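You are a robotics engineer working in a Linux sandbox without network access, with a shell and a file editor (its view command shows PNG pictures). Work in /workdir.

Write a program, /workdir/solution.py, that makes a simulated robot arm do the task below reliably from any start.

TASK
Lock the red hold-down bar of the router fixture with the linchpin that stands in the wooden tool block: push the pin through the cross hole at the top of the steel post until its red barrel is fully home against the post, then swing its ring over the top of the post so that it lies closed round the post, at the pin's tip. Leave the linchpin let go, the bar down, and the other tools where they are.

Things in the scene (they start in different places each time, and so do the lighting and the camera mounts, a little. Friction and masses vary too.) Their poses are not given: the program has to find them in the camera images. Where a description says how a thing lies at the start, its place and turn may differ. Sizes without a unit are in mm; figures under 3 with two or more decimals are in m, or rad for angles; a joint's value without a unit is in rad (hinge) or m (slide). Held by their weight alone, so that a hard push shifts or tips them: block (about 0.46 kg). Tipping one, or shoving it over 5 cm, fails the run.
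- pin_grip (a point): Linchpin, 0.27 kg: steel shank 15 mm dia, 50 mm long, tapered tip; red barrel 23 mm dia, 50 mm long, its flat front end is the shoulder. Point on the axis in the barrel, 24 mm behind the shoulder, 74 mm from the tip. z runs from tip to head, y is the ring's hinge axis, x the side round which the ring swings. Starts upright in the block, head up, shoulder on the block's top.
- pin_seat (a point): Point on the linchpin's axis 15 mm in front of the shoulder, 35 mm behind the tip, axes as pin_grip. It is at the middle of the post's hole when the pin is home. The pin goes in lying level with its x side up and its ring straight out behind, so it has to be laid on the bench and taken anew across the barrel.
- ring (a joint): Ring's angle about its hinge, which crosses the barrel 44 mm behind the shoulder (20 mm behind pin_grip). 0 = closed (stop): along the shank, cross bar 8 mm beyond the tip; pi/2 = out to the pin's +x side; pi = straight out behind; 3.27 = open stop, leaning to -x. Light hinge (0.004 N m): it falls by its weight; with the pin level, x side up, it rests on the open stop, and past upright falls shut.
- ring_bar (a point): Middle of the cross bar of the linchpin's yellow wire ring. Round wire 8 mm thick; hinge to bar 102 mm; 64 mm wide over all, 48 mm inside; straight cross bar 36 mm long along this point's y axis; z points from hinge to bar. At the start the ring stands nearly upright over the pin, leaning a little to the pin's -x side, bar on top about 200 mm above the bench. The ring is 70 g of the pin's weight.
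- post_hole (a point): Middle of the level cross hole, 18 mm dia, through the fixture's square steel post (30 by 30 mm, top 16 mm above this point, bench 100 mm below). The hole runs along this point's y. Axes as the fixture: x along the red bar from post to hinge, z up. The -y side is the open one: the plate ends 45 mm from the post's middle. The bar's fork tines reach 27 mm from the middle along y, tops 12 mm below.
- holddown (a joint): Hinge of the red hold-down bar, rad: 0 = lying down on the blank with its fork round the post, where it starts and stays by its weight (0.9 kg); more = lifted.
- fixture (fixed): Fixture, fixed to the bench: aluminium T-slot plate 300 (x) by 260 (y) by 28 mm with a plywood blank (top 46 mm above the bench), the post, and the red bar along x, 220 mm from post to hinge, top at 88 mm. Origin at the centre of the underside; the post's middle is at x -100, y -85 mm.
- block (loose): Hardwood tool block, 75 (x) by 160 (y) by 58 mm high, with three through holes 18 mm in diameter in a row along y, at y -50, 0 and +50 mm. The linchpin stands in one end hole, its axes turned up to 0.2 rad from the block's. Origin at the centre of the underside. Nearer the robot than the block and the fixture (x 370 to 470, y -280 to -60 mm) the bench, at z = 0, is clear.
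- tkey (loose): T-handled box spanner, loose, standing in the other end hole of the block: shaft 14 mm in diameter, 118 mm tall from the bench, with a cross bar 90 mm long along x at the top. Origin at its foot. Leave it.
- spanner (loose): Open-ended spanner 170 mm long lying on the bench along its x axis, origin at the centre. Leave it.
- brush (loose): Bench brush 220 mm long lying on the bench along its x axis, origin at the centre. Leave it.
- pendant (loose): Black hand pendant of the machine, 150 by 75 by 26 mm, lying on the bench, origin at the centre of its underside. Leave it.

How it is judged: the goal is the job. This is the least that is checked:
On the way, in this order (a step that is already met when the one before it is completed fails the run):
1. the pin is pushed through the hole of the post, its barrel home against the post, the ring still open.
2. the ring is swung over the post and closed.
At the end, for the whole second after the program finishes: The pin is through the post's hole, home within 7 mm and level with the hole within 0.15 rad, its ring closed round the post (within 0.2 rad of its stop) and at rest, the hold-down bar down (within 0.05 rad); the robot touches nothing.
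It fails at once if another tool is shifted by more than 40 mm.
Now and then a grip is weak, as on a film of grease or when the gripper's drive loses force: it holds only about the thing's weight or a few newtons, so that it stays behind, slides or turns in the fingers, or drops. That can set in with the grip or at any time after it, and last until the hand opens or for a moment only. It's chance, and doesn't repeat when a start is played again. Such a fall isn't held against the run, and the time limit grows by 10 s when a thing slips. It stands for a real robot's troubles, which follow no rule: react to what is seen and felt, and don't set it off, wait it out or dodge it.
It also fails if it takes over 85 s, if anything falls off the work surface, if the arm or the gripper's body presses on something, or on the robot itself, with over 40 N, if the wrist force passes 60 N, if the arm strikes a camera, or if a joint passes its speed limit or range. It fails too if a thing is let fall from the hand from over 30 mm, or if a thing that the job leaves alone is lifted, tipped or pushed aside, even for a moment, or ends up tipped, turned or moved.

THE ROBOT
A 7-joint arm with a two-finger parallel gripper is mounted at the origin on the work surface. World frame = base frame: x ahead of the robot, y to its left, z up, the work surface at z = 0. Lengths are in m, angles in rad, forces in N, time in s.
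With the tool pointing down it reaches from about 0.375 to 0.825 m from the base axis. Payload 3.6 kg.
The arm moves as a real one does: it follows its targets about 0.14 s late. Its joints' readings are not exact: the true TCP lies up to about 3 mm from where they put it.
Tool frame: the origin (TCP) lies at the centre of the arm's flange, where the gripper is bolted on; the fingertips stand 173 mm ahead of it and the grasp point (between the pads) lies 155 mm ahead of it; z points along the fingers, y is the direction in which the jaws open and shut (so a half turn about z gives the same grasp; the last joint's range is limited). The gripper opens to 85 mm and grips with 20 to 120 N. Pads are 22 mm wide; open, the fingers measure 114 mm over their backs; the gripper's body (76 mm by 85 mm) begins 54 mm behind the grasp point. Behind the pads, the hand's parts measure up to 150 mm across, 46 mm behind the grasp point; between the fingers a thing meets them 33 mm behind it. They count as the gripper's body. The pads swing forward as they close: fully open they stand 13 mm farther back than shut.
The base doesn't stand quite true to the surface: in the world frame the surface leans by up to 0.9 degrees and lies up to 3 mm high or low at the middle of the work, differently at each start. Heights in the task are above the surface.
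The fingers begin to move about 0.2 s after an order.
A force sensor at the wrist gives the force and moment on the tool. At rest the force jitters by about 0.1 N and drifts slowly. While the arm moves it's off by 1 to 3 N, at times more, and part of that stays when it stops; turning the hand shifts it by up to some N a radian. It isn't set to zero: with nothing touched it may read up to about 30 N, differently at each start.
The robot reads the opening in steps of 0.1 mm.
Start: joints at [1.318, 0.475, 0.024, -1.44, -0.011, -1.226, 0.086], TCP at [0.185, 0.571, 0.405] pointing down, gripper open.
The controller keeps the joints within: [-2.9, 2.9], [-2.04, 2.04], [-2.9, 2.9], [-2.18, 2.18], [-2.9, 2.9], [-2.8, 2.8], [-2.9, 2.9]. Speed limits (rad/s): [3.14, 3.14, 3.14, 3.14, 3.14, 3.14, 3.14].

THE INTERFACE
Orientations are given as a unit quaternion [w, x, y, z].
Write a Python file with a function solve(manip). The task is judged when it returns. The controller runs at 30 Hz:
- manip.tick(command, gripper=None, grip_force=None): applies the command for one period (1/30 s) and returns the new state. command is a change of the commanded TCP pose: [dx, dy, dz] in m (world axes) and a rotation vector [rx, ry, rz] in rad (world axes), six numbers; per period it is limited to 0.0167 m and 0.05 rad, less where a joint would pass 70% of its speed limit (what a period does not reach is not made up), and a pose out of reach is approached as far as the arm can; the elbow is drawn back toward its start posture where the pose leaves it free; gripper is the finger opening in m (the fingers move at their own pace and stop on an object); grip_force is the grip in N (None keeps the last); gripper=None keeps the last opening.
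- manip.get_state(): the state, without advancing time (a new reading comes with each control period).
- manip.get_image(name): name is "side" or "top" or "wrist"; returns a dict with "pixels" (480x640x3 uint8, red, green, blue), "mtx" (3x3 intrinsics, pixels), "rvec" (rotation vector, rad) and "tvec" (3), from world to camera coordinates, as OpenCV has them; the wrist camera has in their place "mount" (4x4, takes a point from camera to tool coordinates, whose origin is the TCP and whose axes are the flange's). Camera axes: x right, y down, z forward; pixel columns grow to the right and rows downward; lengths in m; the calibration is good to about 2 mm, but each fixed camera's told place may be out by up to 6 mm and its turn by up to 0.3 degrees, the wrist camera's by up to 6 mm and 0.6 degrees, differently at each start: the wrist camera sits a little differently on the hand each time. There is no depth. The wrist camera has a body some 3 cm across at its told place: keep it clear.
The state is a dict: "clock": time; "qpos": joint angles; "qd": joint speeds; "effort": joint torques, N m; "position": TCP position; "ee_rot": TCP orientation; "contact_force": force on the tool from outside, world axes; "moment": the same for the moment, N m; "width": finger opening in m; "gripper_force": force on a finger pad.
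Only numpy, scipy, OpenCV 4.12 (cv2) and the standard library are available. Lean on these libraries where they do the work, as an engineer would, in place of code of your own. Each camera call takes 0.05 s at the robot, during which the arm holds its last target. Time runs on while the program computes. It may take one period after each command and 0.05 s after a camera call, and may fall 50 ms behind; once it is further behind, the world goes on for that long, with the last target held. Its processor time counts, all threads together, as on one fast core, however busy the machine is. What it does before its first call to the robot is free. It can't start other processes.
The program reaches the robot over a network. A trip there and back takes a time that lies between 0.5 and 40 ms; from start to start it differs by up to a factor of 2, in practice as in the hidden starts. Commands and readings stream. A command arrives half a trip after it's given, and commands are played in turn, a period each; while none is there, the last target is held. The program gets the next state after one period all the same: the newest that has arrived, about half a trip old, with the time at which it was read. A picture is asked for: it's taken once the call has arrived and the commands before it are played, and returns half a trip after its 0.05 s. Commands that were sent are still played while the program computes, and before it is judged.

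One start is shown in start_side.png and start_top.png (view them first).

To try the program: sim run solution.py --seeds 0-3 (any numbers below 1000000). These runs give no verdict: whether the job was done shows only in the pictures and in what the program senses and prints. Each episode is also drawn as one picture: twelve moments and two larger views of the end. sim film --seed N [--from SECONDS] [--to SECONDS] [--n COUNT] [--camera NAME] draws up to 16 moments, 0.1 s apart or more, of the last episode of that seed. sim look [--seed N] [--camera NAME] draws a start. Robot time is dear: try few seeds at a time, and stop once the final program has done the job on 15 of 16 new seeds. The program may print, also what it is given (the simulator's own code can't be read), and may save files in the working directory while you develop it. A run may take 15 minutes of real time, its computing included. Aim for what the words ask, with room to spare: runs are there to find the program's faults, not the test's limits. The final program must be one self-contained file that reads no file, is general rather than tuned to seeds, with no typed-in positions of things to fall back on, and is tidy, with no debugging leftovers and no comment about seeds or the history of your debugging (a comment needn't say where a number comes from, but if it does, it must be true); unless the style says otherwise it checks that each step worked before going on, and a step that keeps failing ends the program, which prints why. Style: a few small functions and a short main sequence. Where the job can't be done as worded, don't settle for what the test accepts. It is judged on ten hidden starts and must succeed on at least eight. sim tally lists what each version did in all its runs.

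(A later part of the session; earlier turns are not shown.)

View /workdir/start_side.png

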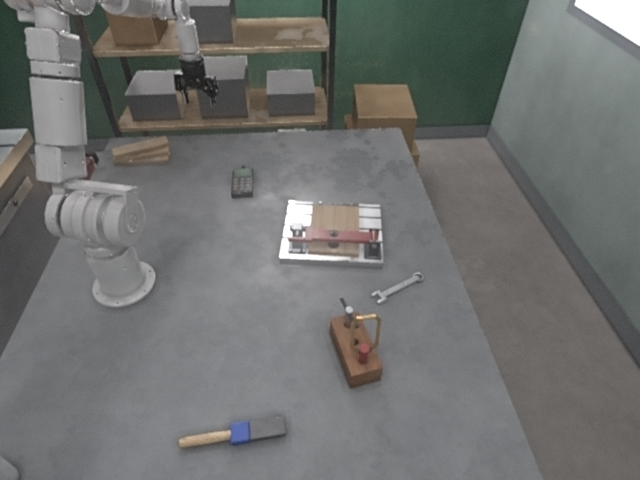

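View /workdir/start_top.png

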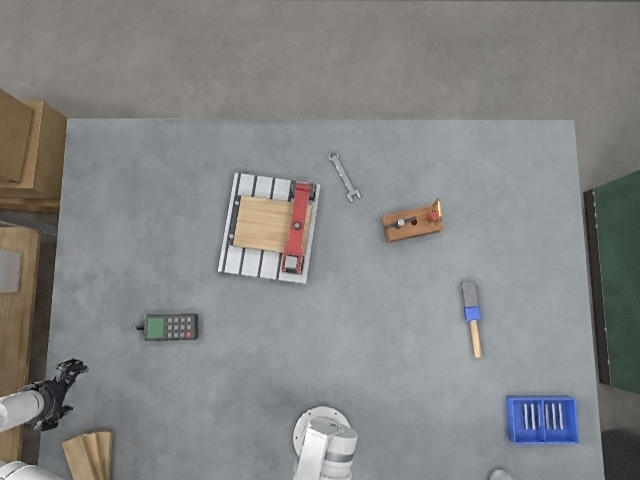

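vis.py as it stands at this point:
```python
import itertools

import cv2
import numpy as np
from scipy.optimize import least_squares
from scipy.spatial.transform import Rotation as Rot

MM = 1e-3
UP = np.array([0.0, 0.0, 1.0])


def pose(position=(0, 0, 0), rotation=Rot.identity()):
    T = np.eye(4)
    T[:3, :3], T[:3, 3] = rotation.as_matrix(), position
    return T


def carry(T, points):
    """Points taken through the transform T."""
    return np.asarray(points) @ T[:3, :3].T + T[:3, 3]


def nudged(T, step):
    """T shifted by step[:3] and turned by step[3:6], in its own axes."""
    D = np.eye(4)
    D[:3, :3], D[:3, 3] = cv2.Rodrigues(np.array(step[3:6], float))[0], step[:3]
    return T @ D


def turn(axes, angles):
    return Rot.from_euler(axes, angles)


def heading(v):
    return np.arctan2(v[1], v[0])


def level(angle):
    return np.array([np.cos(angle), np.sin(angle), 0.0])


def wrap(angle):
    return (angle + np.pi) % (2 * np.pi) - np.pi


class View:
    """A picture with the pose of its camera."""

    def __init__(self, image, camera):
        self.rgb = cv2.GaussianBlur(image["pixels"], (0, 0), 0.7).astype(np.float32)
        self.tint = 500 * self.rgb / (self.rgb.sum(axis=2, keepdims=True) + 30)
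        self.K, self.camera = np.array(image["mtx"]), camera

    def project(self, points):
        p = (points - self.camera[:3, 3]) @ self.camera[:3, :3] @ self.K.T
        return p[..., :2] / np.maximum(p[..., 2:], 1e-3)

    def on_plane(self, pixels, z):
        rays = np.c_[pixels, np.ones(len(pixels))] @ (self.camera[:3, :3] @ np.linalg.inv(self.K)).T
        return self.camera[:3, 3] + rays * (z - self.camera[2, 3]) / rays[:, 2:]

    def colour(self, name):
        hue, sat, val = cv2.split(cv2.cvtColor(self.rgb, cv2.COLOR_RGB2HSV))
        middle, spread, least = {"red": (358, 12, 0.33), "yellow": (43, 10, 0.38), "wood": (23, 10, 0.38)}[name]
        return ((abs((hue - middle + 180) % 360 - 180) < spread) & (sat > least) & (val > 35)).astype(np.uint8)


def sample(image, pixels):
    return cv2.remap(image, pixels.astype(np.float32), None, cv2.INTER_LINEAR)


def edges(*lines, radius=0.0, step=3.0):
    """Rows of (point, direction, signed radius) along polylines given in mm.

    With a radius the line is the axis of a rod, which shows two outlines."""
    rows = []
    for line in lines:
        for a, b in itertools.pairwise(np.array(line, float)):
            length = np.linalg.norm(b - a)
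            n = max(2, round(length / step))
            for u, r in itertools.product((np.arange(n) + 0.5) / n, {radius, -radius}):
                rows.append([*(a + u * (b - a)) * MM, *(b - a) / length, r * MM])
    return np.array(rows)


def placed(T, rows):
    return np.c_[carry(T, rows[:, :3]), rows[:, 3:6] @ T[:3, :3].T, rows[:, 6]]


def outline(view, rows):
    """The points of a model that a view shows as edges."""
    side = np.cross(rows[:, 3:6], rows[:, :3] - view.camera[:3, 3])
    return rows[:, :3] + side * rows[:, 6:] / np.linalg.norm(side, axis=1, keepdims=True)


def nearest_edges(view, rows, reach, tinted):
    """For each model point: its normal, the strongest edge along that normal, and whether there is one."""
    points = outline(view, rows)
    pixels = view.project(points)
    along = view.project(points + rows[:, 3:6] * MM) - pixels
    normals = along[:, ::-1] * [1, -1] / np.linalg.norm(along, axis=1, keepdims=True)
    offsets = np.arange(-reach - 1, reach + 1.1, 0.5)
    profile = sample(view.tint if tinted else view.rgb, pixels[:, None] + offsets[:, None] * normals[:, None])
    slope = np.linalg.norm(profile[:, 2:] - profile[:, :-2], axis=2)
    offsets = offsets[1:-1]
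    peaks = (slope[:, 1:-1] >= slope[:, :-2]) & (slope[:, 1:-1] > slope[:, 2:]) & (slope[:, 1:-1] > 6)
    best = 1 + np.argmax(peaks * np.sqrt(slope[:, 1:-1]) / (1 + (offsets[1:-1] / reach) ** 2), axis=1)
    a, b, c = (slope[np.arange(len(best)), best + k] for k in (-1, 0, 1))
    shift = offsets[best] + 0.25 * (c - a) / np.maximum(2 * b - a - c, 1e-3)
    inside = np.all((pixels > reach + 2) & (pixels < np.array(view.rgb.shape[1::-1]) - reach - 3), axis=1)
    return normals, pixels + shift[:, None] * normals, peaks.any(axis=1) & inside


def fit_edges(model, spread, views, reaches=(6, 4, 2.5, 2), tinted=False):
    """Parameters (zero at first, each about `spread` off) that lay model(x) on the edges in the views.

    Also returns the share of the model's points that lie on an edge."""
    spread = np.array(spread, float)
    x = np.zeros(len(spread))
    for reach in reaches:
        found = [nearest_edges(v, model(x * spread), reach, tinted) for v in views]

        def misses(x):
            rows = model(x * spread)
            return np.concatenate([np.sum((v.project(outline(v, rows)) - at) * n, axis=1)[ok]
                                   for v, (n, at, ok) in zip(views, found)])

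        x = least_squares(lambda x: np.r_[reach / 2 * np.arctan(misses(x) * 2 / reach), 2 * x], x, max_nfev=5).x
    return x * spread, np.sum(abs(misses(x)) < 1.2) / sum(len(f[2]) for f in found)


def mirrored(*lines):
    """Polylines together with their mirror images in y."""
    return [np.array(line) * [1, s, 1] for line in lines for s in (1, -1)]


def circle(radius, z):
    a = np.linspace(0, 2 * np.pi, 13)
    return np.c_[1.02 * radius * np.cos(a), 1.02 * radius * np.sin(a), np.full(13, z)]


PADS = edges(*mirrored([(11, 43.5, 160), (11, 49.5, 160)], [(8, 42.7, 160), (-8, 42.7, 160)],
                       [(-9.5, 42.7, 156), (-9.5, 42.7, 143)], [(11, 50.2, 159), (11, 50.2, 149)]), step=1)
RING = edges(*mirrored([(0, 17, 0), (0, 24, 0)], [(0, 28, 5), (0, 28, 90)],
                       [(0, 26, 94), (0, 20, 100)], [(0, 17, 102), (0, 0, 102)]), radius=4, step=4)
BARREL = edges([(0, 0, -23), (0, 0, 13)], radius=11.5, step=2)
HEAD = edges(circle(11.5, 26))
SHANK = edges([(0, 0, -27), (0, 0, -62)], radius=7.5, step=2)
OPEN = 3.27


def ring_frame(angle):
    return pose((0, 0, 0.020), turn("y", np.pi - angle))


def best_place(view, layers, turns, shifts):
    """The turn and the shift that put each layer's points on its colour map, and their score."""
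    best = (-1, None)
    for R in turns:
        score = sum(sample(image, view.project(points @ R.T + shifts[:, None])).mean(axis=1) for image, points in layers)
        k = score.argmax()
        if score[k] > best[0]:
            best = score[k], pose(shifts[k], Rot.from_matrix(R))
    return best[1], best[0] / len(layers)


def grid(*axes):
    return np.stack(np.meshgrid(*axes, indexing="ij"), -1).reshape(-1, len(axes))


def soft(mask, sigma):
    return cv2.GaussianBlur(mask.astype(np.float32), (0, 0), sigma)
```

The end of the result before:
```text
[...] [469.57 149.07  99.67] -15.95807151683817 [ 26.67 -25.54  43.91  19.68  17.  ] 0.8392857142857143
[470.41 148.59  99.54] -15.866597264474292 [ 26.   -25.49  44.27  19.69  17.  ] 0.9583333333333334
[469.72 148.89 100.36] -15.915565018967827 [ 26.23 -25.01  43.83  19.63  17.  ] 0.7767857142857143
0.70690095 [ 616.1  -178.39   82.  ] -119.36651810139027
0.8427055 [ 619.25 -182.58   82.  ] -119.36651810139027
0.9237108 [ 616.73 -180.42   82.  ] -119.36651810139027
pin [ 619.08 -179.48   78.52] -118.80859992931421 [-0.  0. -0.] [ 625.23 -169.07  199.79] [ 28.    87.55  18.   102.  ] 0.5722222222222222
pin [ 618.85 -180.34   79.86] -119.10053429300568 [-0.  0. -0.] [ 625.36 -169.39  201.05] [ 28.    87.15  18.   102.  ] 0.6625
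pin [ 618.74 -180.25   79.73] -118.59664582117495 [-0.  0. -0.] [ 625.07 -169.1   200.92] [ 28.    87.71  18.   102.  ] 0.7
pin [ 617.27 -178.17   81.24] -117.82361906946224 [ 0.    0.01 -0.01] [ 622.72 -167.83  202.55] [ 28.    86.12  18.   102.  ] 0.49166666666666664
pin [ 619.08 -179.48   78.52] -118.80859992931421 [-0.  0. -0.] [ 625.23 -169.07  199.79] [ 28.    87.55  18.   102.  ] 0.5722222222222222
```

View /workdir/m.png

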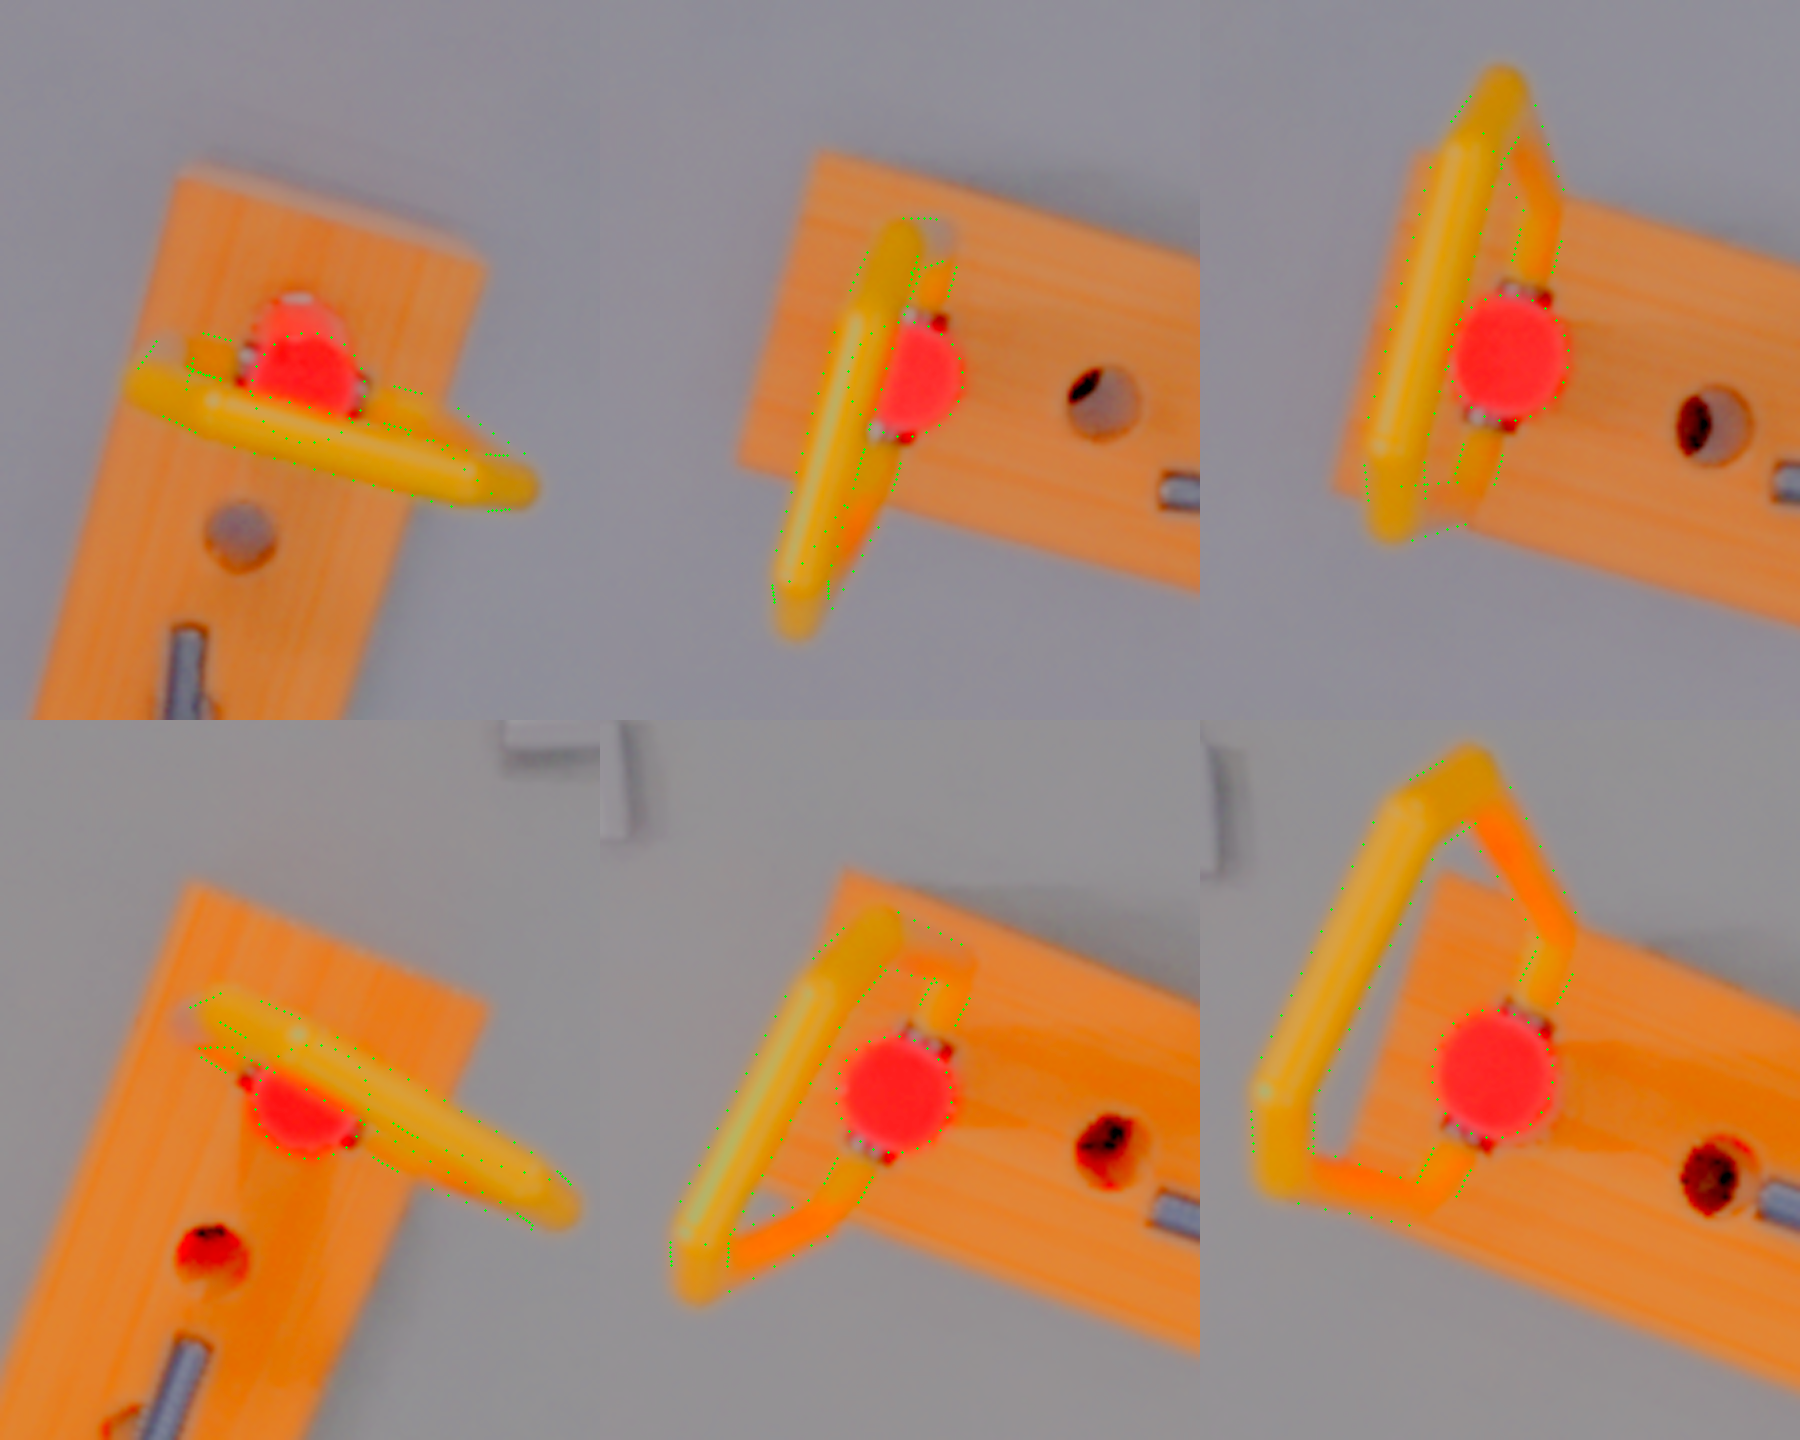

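```bash
cd /workdir; cat > solution.py <<'E'
"""Lock the router fixture's hold-down bar with the linchpin.

The pin is drawn out of the block by its ring, laid on the bench, taken anew across the barrel
and pushed through the post; then the ring is carried over the post. Poses come from fitting
edge models to the wrist camera's pictures; contacts are made by feel.
"""
import itertools
from collections import namedtuple

import cv2
import numpy as np
from scipy.optimize import least_squares
from scipy.spatial.transform import Rotation as Rot

MM = 1e-3
RATE = 30
UP = np.array([0.0, 0.0, 1.0])
PINCH = 0.164       # flange to the hand's working point, 9 mm behind the shut fingertips
OPEN = 3.27         # ring angle at the open stop
RING_LENGTH = 0.102
HOME = 0.039        # middle of the post's hole to pin_grip, when the pin is home


class Setback(Exception):
    """A step did not work."""


# ---------------------------------------------------------------- geometry

def pose(position=(0, 0, 0), rotation=np.eye(3)):
    T = np.eye(4)
    T[:3, :3], T[:3, 3] = rotation, position
    return T


def turn(axes, angles):
    return Rot.from_euler(axes, angles).as_matrix()


def carry(T, points):
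    return np.asarray(points) @ T[:3, :3].T + T[:3, 3]


def nudged(T, step):
    """T shifted by step[:3] and turned by step[3:6], in its own axes."""
    return T @ pose(step[:3], cv2.Rodrigues(np.array(step[3:6], float))[0])


def heading(v):
    return np.arctan2(v[1], v[0])


def level(angle):
    return np.array([np.cos(angle), np.sin(angle), 0.0])


def wrap(angle, period=2 * np.pi):
    return (angle + period / 2) % period - period / 2


def at_height(point, z):
    return np.array([point[0], point[1], z])


def grid(*axes):
    return np.stack(np.meshgrid(*axes, indexing="ij"), -1).reshape(-1, len(axes))


# ---------------------------------------------------------------- edge models (mm)

def edges(*lines, radius=0.0, step=2.0):
    """Rows of (point, direction, signed radius) along polylines; a radius makes them axes of rods."""
    rows = []
    for line in lines:
        for a, b in itertools.pairwise(np.array(line, float)):
            length = np.linalg.norm(b - a)
            n = max(2, round(length / step))
            for u, r in itertools.product((np.arange(n) + 0.5) / n, {radius, -radius}):
                rows.append([*(a + u * (b - a)) * MM, *(b - a) / length, r * MM])
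    return np.array(rows)


def mirrored(*lines):
    return [np.array(line) * [1, side, 1] for line in lines for side in (1, -1)]


def arc(radius, z, half_angle=np.pi):
    return [radius * level(a) + z * UP for a in np.linspace(-half_angle, half_angle, 13)]


def placed(T, rows):
    return np.c_[carry(T, rows[:, :3]), rows[:, 3:6] @ T[:3, :3].T, rows[:, 6]]


PADS = edges(*mirrored([(11, 43.5, 160), (11, 49.5, 160)], [(8, 42.7, 160), (-8, 42.7, 160)],
                       [(-9.5, 42.7, 156), (-9.5, 42.7, 143)], [(11, 50.2, 159), (11, 50.2, 149)]), step=1)
POST = edges([(-15, -15, 16), (15, -15, 16), (15, 15, 16), (-15, 15, 16), (-15, -15, 16)], step=1.5)
FORK = edges(*mirrored([(-25, 18, -12), (-25, 26.2, -12), (44, 26.2, -12), (44, 19.6, -12), (90, 19.6, -12)]))
LOOP = edges(*mirrored([(0, 28, 88), (0, 18, 102), (0, 0, 102)]), radius=3.6)
LEGS = edges(*mirrored([(0, 28, 5), (0, 28, 85)]), radius=3.6, step=5)
HEAD = edges(arc(11.4, 26))
BARREL = np.r_[edges([(0, 0, -23), (0, 0, 12)], radius=11.2), edges(arc(11.5, -24, 1.2), arc(11.5, 26, 1.2))]
SHANK = edges([(0, 0, -27), (0, 0, -62)], radius=7.5)


def ring_frame(angle):
    return pose((0, 0, 0.020), turn("y", np.pi - angle))


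def lying(tip_heading):
    """Axes of a level pin with its x side up."""
    return turn("z", tip_heading) @ turn("y", -np.pi / 2)


class Pin(namedtuple("Pin", "frame angle")):
    """The pose of pin_grip and the ring's angle."""

    @property
    def grip(self):
        return self.frame[:3, 3]

    @property
    def forward(self):
        return -self.frame[:3, 2]

    @property
    def ring(self):
        return self.frame @ ring_frame(self.angle)

    @property
    def bar(self):
        return carry(self.ring, RING_LENGTH * UP)

    @property
    def standing(self):
        return self.forward[2] < -0.7

    def edges(self):
        body = HEAD if self.standing else BARREL
        return np.r_[placed(self.frame, body), placed(self.ring, np.r_[LOOP, LEGS])]


# ---------------------------------------------------------------- vision

class View:
    """A picture and the pose of its camera."""

    HUES = {"red": (358, 12, 0.33), "yellow": (43, 10, 0.33), "wood": (23, 10, 0.38)}

    def __init__(self, image, camera):
        self.rgb = cv2.GaussianBlur(image["pixels"], (0, 0), 0.7).astype(np.float32)
        self.tint = 500 * self.rgb / (self.rgb @ np.ones((3, 1), np.float32) + 30)
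        self.hsv = cv2.split(cv2.cvtColor(self.rgb, cv2.COLOR_RGB2HSV))
        self.K, self.camera = np.array(image["mtx"]), camera

    def project(self, points):
        p = (points - self.camera[:3, 3]) @ (self.camera[:3, :3] @ self.K.T)
        return p[..., :2] / np.maximum(p[..., 2:], MM)

    def on_plane(self, pixels, z):
        rays = np.c_[pixels, np.ones(len(pixels))] @ (self.camera[:3, :3] @ np.linalg.inv(self.K)).T
        return self.camera[:3, 3] + rays * (z - self.camera[2, 3]) / rays[:, 2:]

    def colour(self, name):
        hue, saturation, value = self.hsv
        middle, spread, least = self.HUES[name]
        off = abs(hue - middle)
        return (((off < spread) | (off > 360 - spread)) & (saturation > least) & (value > 35)).astype(np.uint8)

    def patches(self, name, z, least=25):
        """Patches of a colour, largest first, each as its points on the plane at height z."""
        _, labels, stats, _ = cv2.connectedComponentsWithStats(self.colour(name))
        areas = stats[1:, cv2.CC_STAT_AREA]
        return [self.on_plane(np.argwhere(labels == k + 1)[:, ::-1], z) for k in np.argsort(-areas) if areas[k] >= least]

    def outline(self, rows):
        """The points of a model that show as edges from here."""
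        side = np.cross(rows[:, 3:6], rows[:, :3] - self.camera[:3, 3])
        return rows[:, :3] + side * rows[:, 6:] / np.linalg.norm(side, axis=1, keepdims=True)


def sample(image, pixels):
    return cv2.remap(image, pixels.astype(np.float32), None, cv2.INTER_LINEAR)


def soft(image, sigma):
    return cv2.GaussianBlur(image.astype(np.float32), (0, 0), sigma)


def edge_map(gray, sigma):
    return soft(np.sqrt(cv2.magnitude(cv2.Sobel(gray, -1, 1, 0), cv2.Sobel(gray, -1, 0, 1))), sigma)


def best_place(view, layers, turns, shifts):
    """Score and pose, among all turns and shifts, that put each layer's points highest on its map."""
    scores = np.array([np.mean([sample(image, view.project(points @ R.T + shifts[:, None])).mean(axis=1)
                                for image, points in layers], axis=0) for R in turns])
    i, k = np.unravel_index(scores.argmax(), scores.shape)
    return scores[i, k], pose(shifts[k], turns[i])


def nearest_edges(view, rows, reach, tinted):
    """For each model point: its normal, the best edge along that normal, and whether there is one."""
    points = view.outline(rows)
    pixels = view.project(points)
    along = view.project(points + rows[:, 3:6] * MM) - pixels
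    normals = along[:, ::-1] * [1, -1] / np.linalg.norm(along, axis=1, keepdims=True)
    offsets = np.arange(-reach - 1, reach + 1.1, 0.5)
    profile = sample(view.tint if tinted else view.rgb, pixels[:, None] + offsets[:, None] * normals[:, None])
    slope = np.linalg.norm(profile[:, 2:] - profile[:, :-2], axis=2)
    before, here, after, offsets = slope[:, :-2], slope[:, 1:-1], slope[:, 2:], offsets[2:-2]
    peaks = (here >= before) & (here > after) & (here > 6)
    best = np.argmax(peaks * np.sqrt(here) / (1 + (offsets / reach) ** 2), axis=1)
    exact = offsets + 0.25 * (after - before) / np.maximum(2 * here - before - after, 1e-3)
    inside = np.all((pixels > reach + 2) & (pixels < np.array(view.rgb.shape[1::-1]) - reach - 3), axis=1)
    return normals, pixels + exact[np.arange(len(best)), best, None] * normals, peaks.any(axis=1) & inside


def fit_edges(model, spread, views, reaches=(6, 4, 2.5, 2), tinted=False):
    """Parameters x (about `spread` from zero) that lay model(x) on the views' edges, and the share that fits.

    `tinted` looks at colour edges only, which the highlights on round things do not make."""
    spread, x = np.array(spread, float), np.zeros(len(spread))

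    def misses(x):
        rows = model(x * spread)
        return np.concatenate([np.sum((view.project(view.outline(rows)) - edge) * normal, axis=1)[seen]
                               for view, (normal, edge, seen) in zip(views, found)])

    for reach in reaches:
        found = [nearest_edges(view, model(x * spread), reach, tinted) for view in views]
        x = least_squares(lambda x: np.r_[reach / 2 * np.arctan(misses(x) * 2 / reach), 2 * x], x, max_nfev=4).x
    return x * spread, np.sum(abs(misses(x)) < 1.5) / sum(len(seen) for _, _, seen in found)


def true_mount(images):
    """The wrist camera's mount, corrected by where it sees the fully open pads."""
    told = np.array(images[0]["mount"])
    views = [View(image, told) for image in images]
    strength = sum(edge_map(view.rgb.mean(axis=2), 1) for view in views)
    across = np.arange(-9, 9.1, 0.6) * MM
    _, T = best_place(views[0], [(strength, PADS[:, :3])], [np.eye(3)], grid(across, across, across[::3]))
    x, share = fit_edges(lambda x: placed(nudged(T, x), PADS), [2 * MM] * 3 + [1e-5, 1e-5, 0.01], views, (3, 2, 2))
    if share < 0.5:
        raise Setback("the wrist camera does not see the pads")
    return np.linalg.inv(nudged(T, x)) @ told


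def in_reach(points, near=0.33, far=0.85):
    distance = np.linalg.norm(points[..., :2], axis=-1)
    return (distance > near) & (distance < far) & (abs(np.arctan2(points[..., 1], points[..., 0])) < 1.0)


def largest_in_reach(top, colour, z, what):
    for points in top.patches(colour, z, least=300):
        if in_reach(points.mean(axis=0)):
            return points
    raise Setback(f"the top camera does not see the {what}")


def rough_post(top):
    """The post's pose from the red bar, which has the plywood blank on its +y side."""
    bar = largest_in_reach(top, "red", 0.088, "hold-down bar")
    middle = bar.mean(axis=0)
    yaw = heading(np.linalg.eigh(np.cov(bar.T))[1][:, -1])
    beside = grid(np.linspace(-0.04, 0.04, 5), np.linspace(0.05, 0.12, 5), [-0.042])

    def blank(yaw):
        return sample(top.hsv[1], top.project(carry(pose(middle, turn("z", yaw)), beside))[None]).mean()

    yaw = max(yaw, yaw + np.pi, key=blank)
    return pose(at_height(middle - 0.118 * level(yaw), 0.100), turn("z", yaw))


def fit_post(view, guess):
    """The post's pose from a close view of its top and of the fork round it."""
    span = np.arange(-30, 31, 1.5) * MM
    _, T = best_place(view, [(edge_map(soft(view.colour("red"), 1), 2), FORK[::2, :3])],
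                      guess[:3, :3] @ turn("z", np.arange(-0.06, 0.07, 0.03)), guess[:3, 3] + grid(span, span, [0]))
    x, share = fit_edges(lambda x: placed(nudged(T, x), np.r_[POST, FORK]), [3 * MM] * 3 + [1e-5, 1e-5, 0.03], [view])
    if share < 0.6:
        raise Setback("the wrist camera does not see the post")
    return nudged(T, x)


def fit_pin(views, guess, spread):
    """The pin near `guess`; `spread` is for its shift and turn in its own axes, then the ring's angle."""
    def moved(x):
        return Pin(nudged(guess.frame, x), guess.angle + x[6])

    x, share = fit_edges(lambda x: moved(x).edges(), spread, views, (8, 5, 3, 2), tinted=True)
    print("  fit_pin", share, x)  #DBG
    if share < 0.35:
        raise Setback("the pin is not where it was expected")
    return moved(x)


def search_pin(view, post, bench):
    """The pin standing in the block or lying on the bench, wherever the view shows its red barrel."""
    yellow, red = soft(view.colour("yellow"), 2), soft(view.colour("red"), 2)
    yaws, span = np.arange(0, 2 * np.pi, 0.08), np.arange(-9, 10, 3) * MM
    upright, flat = turn("z", yaws), turn("z", yaws) @ lying(0)
    axis = grid([0.008], [0], np.linspace(-0.020, 0.020, 5))
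    ways = [(upright, OPEN, 0.082, 0.104, HEAD[::3, :3] * [0.7, 0.7, 1], LOOP[::4, :3]),
            (flat, np.pi + 0.07, 0.0115, 0.015, axis, np.r_[LOOP[::8, :3], LEGS[::4, :3]]),
            (flat, 0.0, 0.0115, 0.015, axis, np.r_[LOOP[::8, :3], LEGS[::4, :3]])]
    best = 0.55, None
    for turns, angle, z, seen_z, barrel, wire in ways:
        for patch in view.patches("red", bench + seen_z)[:5]:
            if np.ptp(patch, axis=0).max() < 0.08:
                layers = [(red, barrel), (yellow, carry(ring_frame(angle), wire))]
                score, T = best_place(view, layers, turns, at_height(patch.mean(axis=0), bench + z) + grid(span, span, [0]))
                print("  search", angle, score)  #DBG
                if score > best[0]:
                    best = score, Pin(T, angle)
    return best[1]


def free_space(top):
    """A function that gives the distance from points on the bench to the nearest thing."""
    cell, corner = 0.004, np.array([0.0, -0.7])
    cells = np.c_[corner + cell * grid(np.arange(250), np.arange(350)), np.zeros(250 * 350)]
    things = (cv2.Canny(top.rgb.astype(np.uint8), 60, 130) > 0) | (soft(top.hsv[1], 1) > 0.3)
    taken = sample(soft(things, 0.7), top.project(cells).reshape(250, 350, 2)) > 0.2
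    distance = cell * cv2.distanceTransform((~taken).astype(np.uint8), cv2.DIST_L2, 5)
    return lambda points: sample(distance, (points[..., 1::-1] - corner[::-1]) / cell)


# ---------------------------------------------------------------- the arm

class Robot:
    """Drives the hand by its working point, its yaw and its lean about the tool's x axis."""

    def __init__(self, manip):
        self.manip, self.state = manip, manip.get_state()
        self.sent = self.hand
        self.target = np.r_[self.point, heading(self.hand[:3, 0]), 0.0]
        self.zero, self.mount = np.array(self.state["contact_force"]), None

    @property
    def hand(self):
        return pose(self.state["position"], Rot.from_quat(self.state["ee_rot"], scalar_first=True).as_matrix())

    @property
    def point(self):
        return carry(self.hand, PINCH * UP)

    @property
    def force(self):
        return self.state["contact_force"] - self.zero

    def step(self, **gripper):
        """One period toward the target."""
        R = turn("xz", [np.pi + self.target[4], self.target[3]])
        shift = self.target[:3] - PINCH * R[:, 2] - self.sent[:3, 3]
        spin = Rot.from_matrix(R @ self.sent[:3, :3].T).as_rotvec()
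        shift *= 0.0165 / max(0.0165, np.linalg.norm(shift))
        spin *= 0.049 / max(0.049, np.linalg.norm(spin))
        self.sent = pose(self.sent[:3, 3] + shift, Rot.from_rotvec(spin).as_matrix() @ self.sent[:3, :3])
        self.state = self.manip.tick([*shift, *spin], **gripper)

    def wait(self, seconds):
        for _ in range(round(seconds * RATE)):
            self.step()

    def move(self, point, yaw=None, lean=0.0, speed=0.25, watch=None):
        start = self.target.copy()
        way = np.r_[point, start[3] if yaw is None else yaw, lean] - start
        distance = np.linalg.norm(way[:3])
        seconds = max(0.2, distance / speed, 1.7 * np.sqrt(distance), np.linalg.norm(way[3:]) / 0.88)
        for u in np.linspace(0, np.pi, round(seconds * RATE) + 1)[1:]:
            self.target = start + way * (1 - np.cos(u)) / 2
            self.step()
            if watch:
                watch()

    def settle(self):
        """Come to rest, and take out what the arm's readings say is left of the way."""
        self.wait(0.45)
        self.sent = self.hand
        self.wait(0.3)

    def tare(self):
        readings = []
        for _ in range(4):
            self.step()
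            readings.append(self.state["contact_force"])
        self.zero = np.mean(readings, axis=0)

    def touch(self, direction, distance, speed=0.012, threshold=2.5):
        """Creep along `direction` until something resists; returns where, or None."""
        self.tare()
        for _ in range(round(distance / speed * RATE)):
            self.target[:3] += direction * speed / RATE
            self.step()
            if -self.force @ direction > threshold:
                self.target[:3] += direction * ((self.point - self.target[:3]) @ direction)
                return self.point
        return None

    def jaws(self, width, force=None, wait=True):
        """Open or shut the jaws; returns the width at which they stop."""
        self.step(gripper=width, grip_force=force)
        if wait:
            self.wait(0.3)
            for _ in range(RATE):
                before = self.state["width"]
                self.wait(0.07)
                if abs(self.state["width"] - before) < 0.3 * MM:
                    break
        return self.state["width"]

    def look(self):
        image = self.manip.get_image("wrist")
        self.state = self.manip.get_state()
        return View(image, self.hand @ self.mount)

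    def look_down_on(self, point, yaw, height):
        """A picture with the working point at `height` and the camera straight over `point`."""
        self.move(at_height(point - 0.066 * level(yaw) - 0.011 * level(yaw + np.pi / 2), height), yaw)
        self.wait(0.35)


def handy(yaw, point, period=2 * np.pi):
    """The equivalent yaw that keeps the last joint nearest its middle."""
    return heading(point) + wrap(yaw - heading(point), period)


# ---------------------------------------------------------------- the steps

Scene = namedtuple("Scene", "post block bench clearance")


def survey(robot):
    """Find the block and the post, and calibrate the wrist camera on the way."""
    image = robot.manip.get_image("top")
    top = View(image, np.linalg.inv(pose(np.ravel(image["tvec"]), cv2.Rodrigues(np.array(image["rvec"]))[0])))
    post, block = rough_post(top), largest_in_reach(top, "wood", 0.058, "block").mean(axis=0)
    first = robot.manip.get_image("wrist")
    robot.look_down_on(post[:3, 3], handy(heading(post[:3, 1]), post[:3, 3]), 0.165)
    robot.mount = true_mount([first, robot.manip.get_image("wrist")])
    print("rough", post[:3, 3], heading(post[:3, 0]), block, robot.mount[:3, 3])  #DBG
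    post = fit_post(robot.look(), post)
    print("post", post[:3, 3], heading(post[:3, 0]))  #DBG
    return Scene(post, block, post[2, 3] - 0.100, free_space(top))


def find_loose_pin(robot, scene, near, yaw, height):
    robot.move(at_height(robot.target, max(robot.target[2], height - 0.02)))
    robot.look_down_on(near, yaw, height)
    view = robot.look()
    pin = search_pin(view, scene.post, scene.bench)
    if pin is None:
        raise Setback("the pin is not to be seen")
    spread = [3 * MM] * 3 + ([0.01, 0.01, 0.06, 0.01] if pin.standing else [0.06, 0.01, 0.01, 0.01])
    pin = fit_pin([view], pin, spread)
    print("pin", pin.grip, heading(pin.frame[:3, 0] if pin.standing else pin.forward), pin.bar)  #DBG
    return pin


def choose_bed(scene, pin):
    """Where the pin's tip is to lie and its heading: a clear strip nearby, not beyond the T-key."""
    tips = grid(np.arange(0.3, 0.8, 0.01), np.arange(-0.6, 0.4, 0.015), [0.0])
    tips = tips[in_reach(tips, 0.40, 0.72)]
    best = np.inf, None, None
    for aim in np.arange(-2.1, 2.11, 0.15):
        strip = tips[:, None] - np.linspace(0, 0.22, 8)[:, None] * level(aim)
        way = strip[:, 4] - at_height(pin.grip, 0)
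        cost = (np.linalg.norm(way, axis=1) + 0.5 * np.linalg.norm(strip[:, 2] - scene.post[:3, 3], axis=1)
                + 0.12 * abs(wrap(aim - heading(pin.frame[:3, 0]))) + 0.04 * abs(aim - heading(scene.post[:3, 1]))
                + 20 * np.maximum(0, 0.085 - scene.clearance(strip).min(axis=1))
                + 10 * ~in_reach(strip, 0.40, 0.72).all(axis=1) + 1.0 * (way @ (scene.block - pin.grip) > 0))
        if cost.min() < best[0]:
            best = cost.min(), tips[cost.argmin()], aim
    print("bed", best)  #DBG
    return best[1:]


def pinch(robot, thickness, force, what):
    width = robot.jaws(0.0, force)
    print("pinch", what, width, robot.state["gripper_force"], robot.force)  #DBG
    if abs(width - thickness) > 0.003:
        raise Setback(f"the jaws missed the {what}")


def lay_down(robot, scene, pin):
    """Draw the pin out by its ring and lay it on the bench, x side up; returns where it should lie."""
    tip, aim = choose_bed(scene, pin)
    tip, ahead = at_height(tip, scene.bench), level(aim)
    yaw = handy(heading(pin.frame[:3, 1]), pin.bar, np.pi)
    robot.jaws(0.035, wait=False)
    robot.move(pin.bar + 0.030 * UP, yaw)
    robot.settle()
    robot.tare()
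    robot.move(pin.bar, speed=0.08)
    robot.wait(0.15)
    pinch(robot, 0.008, 70, "ring")
    robot.move(pin.bar + 0.070 * UP, speed=0.08)
    robot.wait(0.3); robot.look(); print("lifted", robot.force)  #DBG
    lean = 0.6 * np.sign(level(yaw + np.pi / 2) @ pin.frame[:3, 0])
    yaw += wrap(aim - heading(pin.frame[:3, 0]))
    robot.move(at_height(tip - 0.11 * ahead, robot.target[2]), yaw, speed=0.2)
    robot.move(tip - 0.120 * ahead + 0.195 * UP, lean=lean)
    robot.move(tip - 0.172 * ahead + 0.088 * UP, lean=lean, speed=0.08)
    robot.jaws(0.0, 20, wait=False)
    robot.move(tip - 0.212 * ahead + 0.020 * UP, speed=0.07)
    robot.wait(0.2)
    robot.jaws(0.030)
    return tip - 0.10 * ahead, aim


def take_barrel(robot, pin):
    yaw = handy(heading(pin.forward), pin.grip)
    spot = pin.grip + 0.002 * pin.forward + 0.001 * UP
    robot.jaws(0.040, wait=False)
    robot.move(spot + 0.025 * UP, yaw)
    robot.settle()
    robot.tare()
    robot.move(spot, speed=0.06)
    robot.wait(0.2)
    pinch(robot, 0.023, 90, "barrel")
    robot.look()  #DBG


def push_home(robot, hole, ahead):
    """Feed the pin through the hole, giving way sideways, until the shoulder meets the post."""
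    robot.tare()
    for _ in range(8 * RATE):
        resistance = -robot.force @ ahead
        sideways = robot.force + resistance * ahead
        short = (hole - robot.point) @ ahead - HOME + 0.002
        if resistance > 8 and short < 0.004:
            return
        if short < -0.004:
            raise Setback("the pin slid in the jaws")
        speed = np.clip(0.008 + 1.5 * (short - 0.006), 0.008, 0.03 if short < 0.04 else 0.018) * np.clip(1 - resistance / 12, -0.5, 1)
        give = 0.001 * (sideways - np.clip(sideways, -1.5, 1.5))
        robot.target[:3] += (speed * ahead + np.clip(give, -0.01, 0.01)) / RATE
        robot.step()
    raise Setback("the pin sticks in the hole")


def insert(robot, scene):
    hole, yaw = scene.post[:3, 3], handy(heading(scene.post[:3, 1]), scene.post[:3, 3])
    ahead = level(yaw)
    robot.move(at_height(robot.target, scene.bench + 0.150))
    robot.wait(0.3); robot.look(); print("lifted", robot.force)  #DBG
    robot.move(hole - 0.067 * ahead + 0.050 * UP, yaw, speed=0.2)
    robot.move(hole - 0.067 * ahead + 0.031 * UP)
    robot.settle()
    robot.look()  #DBG
    contact = robot.touch(-UP, 0.016)
    print("touch", contact - hole)  #DBG
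    hole = at_height(hole, contact[2] - 0.0235 + 0.0008)
    robot.move(hole - 0.067 * ahead + 0.028 * UP)
    robot.move(hole - 0.094 * ahead + 0.028 * UP)
    robot.move(hole - 0.094 * ahead)
    robot.settle()
    robot.look()  #DBG
    push_home(robot, hole, ahead)
    print("home", (robot.point - hole) @ scene.post[:3, :3], robot.force)  #DBG
    robot.target[:3] += ahead * ((robot.point - robot.target[:3]) @ ahead)
    robot.look()  #DBG
    robot.jaws(0.040)
    robot.move(robot.target[:3] + 0.06 * UP)


def seated(scene, angle):
    return Pin(pose(carry(scene.post, (0, -HOME, -0.001)), lying(heading(scene.post[:3, 1])) @ turn("y", -0.05)), angle)


def close_ring(robot, scene):
    guess = seated(scene, OPEN)
    yaw = handy(heading(scene.post[:3, 0]), guess.bar, np.pi)
    robot.jaws(0.022, wait=False)
    robot.look_down_on((guess.bar + guess.grip) / 2, yaw, scene.bench + 0.15)
    pin = fit_pin([robot.look()], guess, [2 * MM, 2 * MM, 4 * MM, 0.04, 0.02, 0.05, 0.005])
    print("seated", carry(np.linalg.inv(scene.post), [pin.grip, pin.bar]))  #DBG
    ahead = level(heading(pin.forward))
    robot.move(pin.bar + 0.025 * UP)
    robot.settle()
    robot.tare()
    robot.move(pin.bar, speed=0.06)
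    robot.wait(0.2)
    pinch(robot, 0.008, 20, "ring")
    hinge = pin.ring[:3, 3].copy()
    start = np.pi + np.arcsin((hinge[2] - pin.bar[2]) / RING_LENGTH)
    radius = RING_LENGTH
    for u in np.linspace(0, np.pi, 5 * RATE):
        angle = start + (0.28 - start) * (1 - np.cos(u)) / 2
        outward = np.cos(angle) * ahead + np.sin(angle) * UP
        error = robot.force @ outward + 3 * np.cos(angle)
        radius += 0.001 * (error - np.clip(error, -1, 1)) / RATE
        robot.target[:3] = hinge + radius * outward + 0.003 * np.sin(min(angle, np.pi)) * UP
        robot.step()
    print("radius", radius)  #DBG
    robot.wait(0.2)
    robot.jaws(0.018)
    robot.move(robot.target[:3] + 0.04 * UP)
    robot.look_down_on(scene.post[:3, 3], yaw, scene.bench + 0.17)
    pin = fit_pin([robot.look()], seated(scene, 0.0), [2 * MM, 2 * MM, 4 * MM, 0.04, 0.02, 0.05, 0.1])
    print("closed", carry(np.linalg.inv(scene.post), [pin.grip, pin.bar]), pin.angle)  #DBG


def solve(manip):
    robot = Robot(manip)
    scene = survey(robot)
    pin = find_loose_pin(robot, scene, scene.block - 0.03 * level(0), 0.0, 0.25)
    near, aim = lay_down(robot, scene, pin)
    pin = find_loose_pin(robot, scene, near, aim, 0.09)
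    take_barrel(robot, pin)
    insert(robot, scene)
    close_ring(robot, scene)
E
cat > rec.py <<'E'

# ---- development recorder
import pickle as _pk, builtins as _b, traceback as _tb, zlib as _z
_solve = solve
np.set_printoptions(precision=4, suppress=True, linewidth=200)
class _Rec:
    def __init__(s, m): s.m=m; s.log=[]; s.clock=0
    def tick(s, c, **k):
        st=s.m.tick(c, **k); s.clock=st['clock']; s.log.append(('t',st,(_R[0].target.copy(),_R[0].zero.copy(),k))); return st
    def get_state(s):
        st=s.m.get_state(); s.log.append(('s',st,None)); return st
    def get_image(s,n):
        im=s.m.get_image(n); s.log.append(('i',im,(n,s.clock))); return im
_R=[None]; _init=Robot.__init__
def _i(self,m): _R[0]=self; _init(self,m)
Robot.__init__=_i
def solve(m):
    global print
    r=_Rec(m)
    print=lambda *a:_b.print(f'{r.clock:5.1f}',*a)
    try: _solve(r)
    except Exception: _b.print(_tb.format_exc()[-900:])
    tag='%06x'%(_z.crc32(r.log[0][1]['contact_force'].tobytes())&0xffffff)
    _b.print('log',tag,'end',round(r.clock,1))
    _pk.dump(r.log,open(f'd/run_{tag}.pk','wb'))
E
cat > go.sh <<'E'
cat solution.py $2 rec.py > dev.py; sim run dev.py --seeds $1
E
cat > t6.py <<'E'
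from solution import *
import pickle,glob,time
out=[]
ims=[pickle.load(open(f,'rb'))[1]['top'] for f in sorted(glob.glob('d/start*'))]+[pickle.load(open('d/e1_0.529.pk','rb'))[0]]
for image in ims:
    top = View(image, np.linalg.inv(pose(np.ravel(image["tvec"]), cv2.Rodrigues(np.array(image["rvec"]))[0])))
    t=time.time();post, block = rough_post(top), largest_in_reach(top, "wood", 0.058, "block").mean(axis=0); cl=free_space(top)
    print(post[:3,3],heading(post[:3,0]),block,time.time()-t)
    im=image['pixels'][...,::-1].copy()
    G=grid(np.arange(.2,.9,.003),np.arange(-.6,.5,.003),[0]); c=np.concatenate([cl(g[None])[0] for g in np.array_split(G,10)])
    for p in top.project(G[(c>.083)&(c<.087)]).astype(int): im[p[1],p[0]]=(0,255,0)
    for sg in(1,-1):
        t=time.time();tip,aim=choose_bed(Scene(post,block,0,cl),Pin(pose(block+[0,sg*.05,0],turn('z',-np.pi/2)),OPEN));print(time.time()-t)
        a,b=top.project(np.array([tip,tip-.2*level(aim)])).astype(int); cv2.arrowedLine(im,b,a,(255,0,0) if sg>0 else (0,0,255),1)
    cv2.circle(im,top.project(post[:3,3]).astype(int),2,(255,0,255),-1)
    out.append(cv2.resize(im[100:400,150:550],None,fx=2,fy=2))
cv2.imwrite('m.png',np.vstack([np.hstack(out[:2]),np.hstack(out[2:])]))
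E
python3 t6.py
```

View /workdir/m.png

```text
[0.47473954 0.14723139 0.1       ] -0.2662820330913063 [ 0.60336052 -0.21725376  0.058     ] 0.01273036003112793
bed (np.float64(0.43171679929817397), array([ 0.47, -0.21,  0.  ]), np.float64(-1.6500000000000004))
0.03181028366088867
bed (np.float64(0.7633498494400023), array([ 0.44, -0.21,  0.  ]), np.float64(0.5999999999999983))
0.03177237510681152
[0.48754147 0.22132305 0.1       ] -0.3108503384861374 [ 0.60199014 -0.13632298  0.058     ] 0.01212453842163086
bed (np.float64(0.4408548756540739), array([ 0.48, -0.21,  0.  ]), np.float64(-1.5000000000000004))
0.033269643783569336
bed (np.float64(0.5482405647806063), array([ 0.51, -0.3 ,  0.  ]), np.float64(-1.0500000000000007))
0.0319216251373291
[0.41904356 0.12996296 0.1       ] 0.3160913243662429 [ 0.46332977 -0.25802271  0.058     ] 0.009646415710449219
bed (np.float64(0.49472582415338173), array([ 0.61, -0.27,  0.  ]), np.float64(-1.5000000000000004))
0.032900333404541016
bed (np.float64(0.6250001280969548), array([ 0.57 , -0.435,  0.   ]), np.float64(-1.9500000000000002))
0.03158402442932129
Traceback (most recent call last):
  File "/workdir/t6.py", line 7, in <module>
    t=time.time();post, block = rough_post(top), largest_in_reach(top, "wood", 0.058, "block").mean(axis=0); cl=free_space(top)
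                                                 ~~~~~~~~~~~~~~~~^^^^^^^^^^^^^^^^^^^^^^^^^^^^^
  File "/workdir/solution.py", line 258, in largest_in_reach
    raise Setback(f"the top camera does not see the {what}")
solution.Setback: the top camera does not see the block
```

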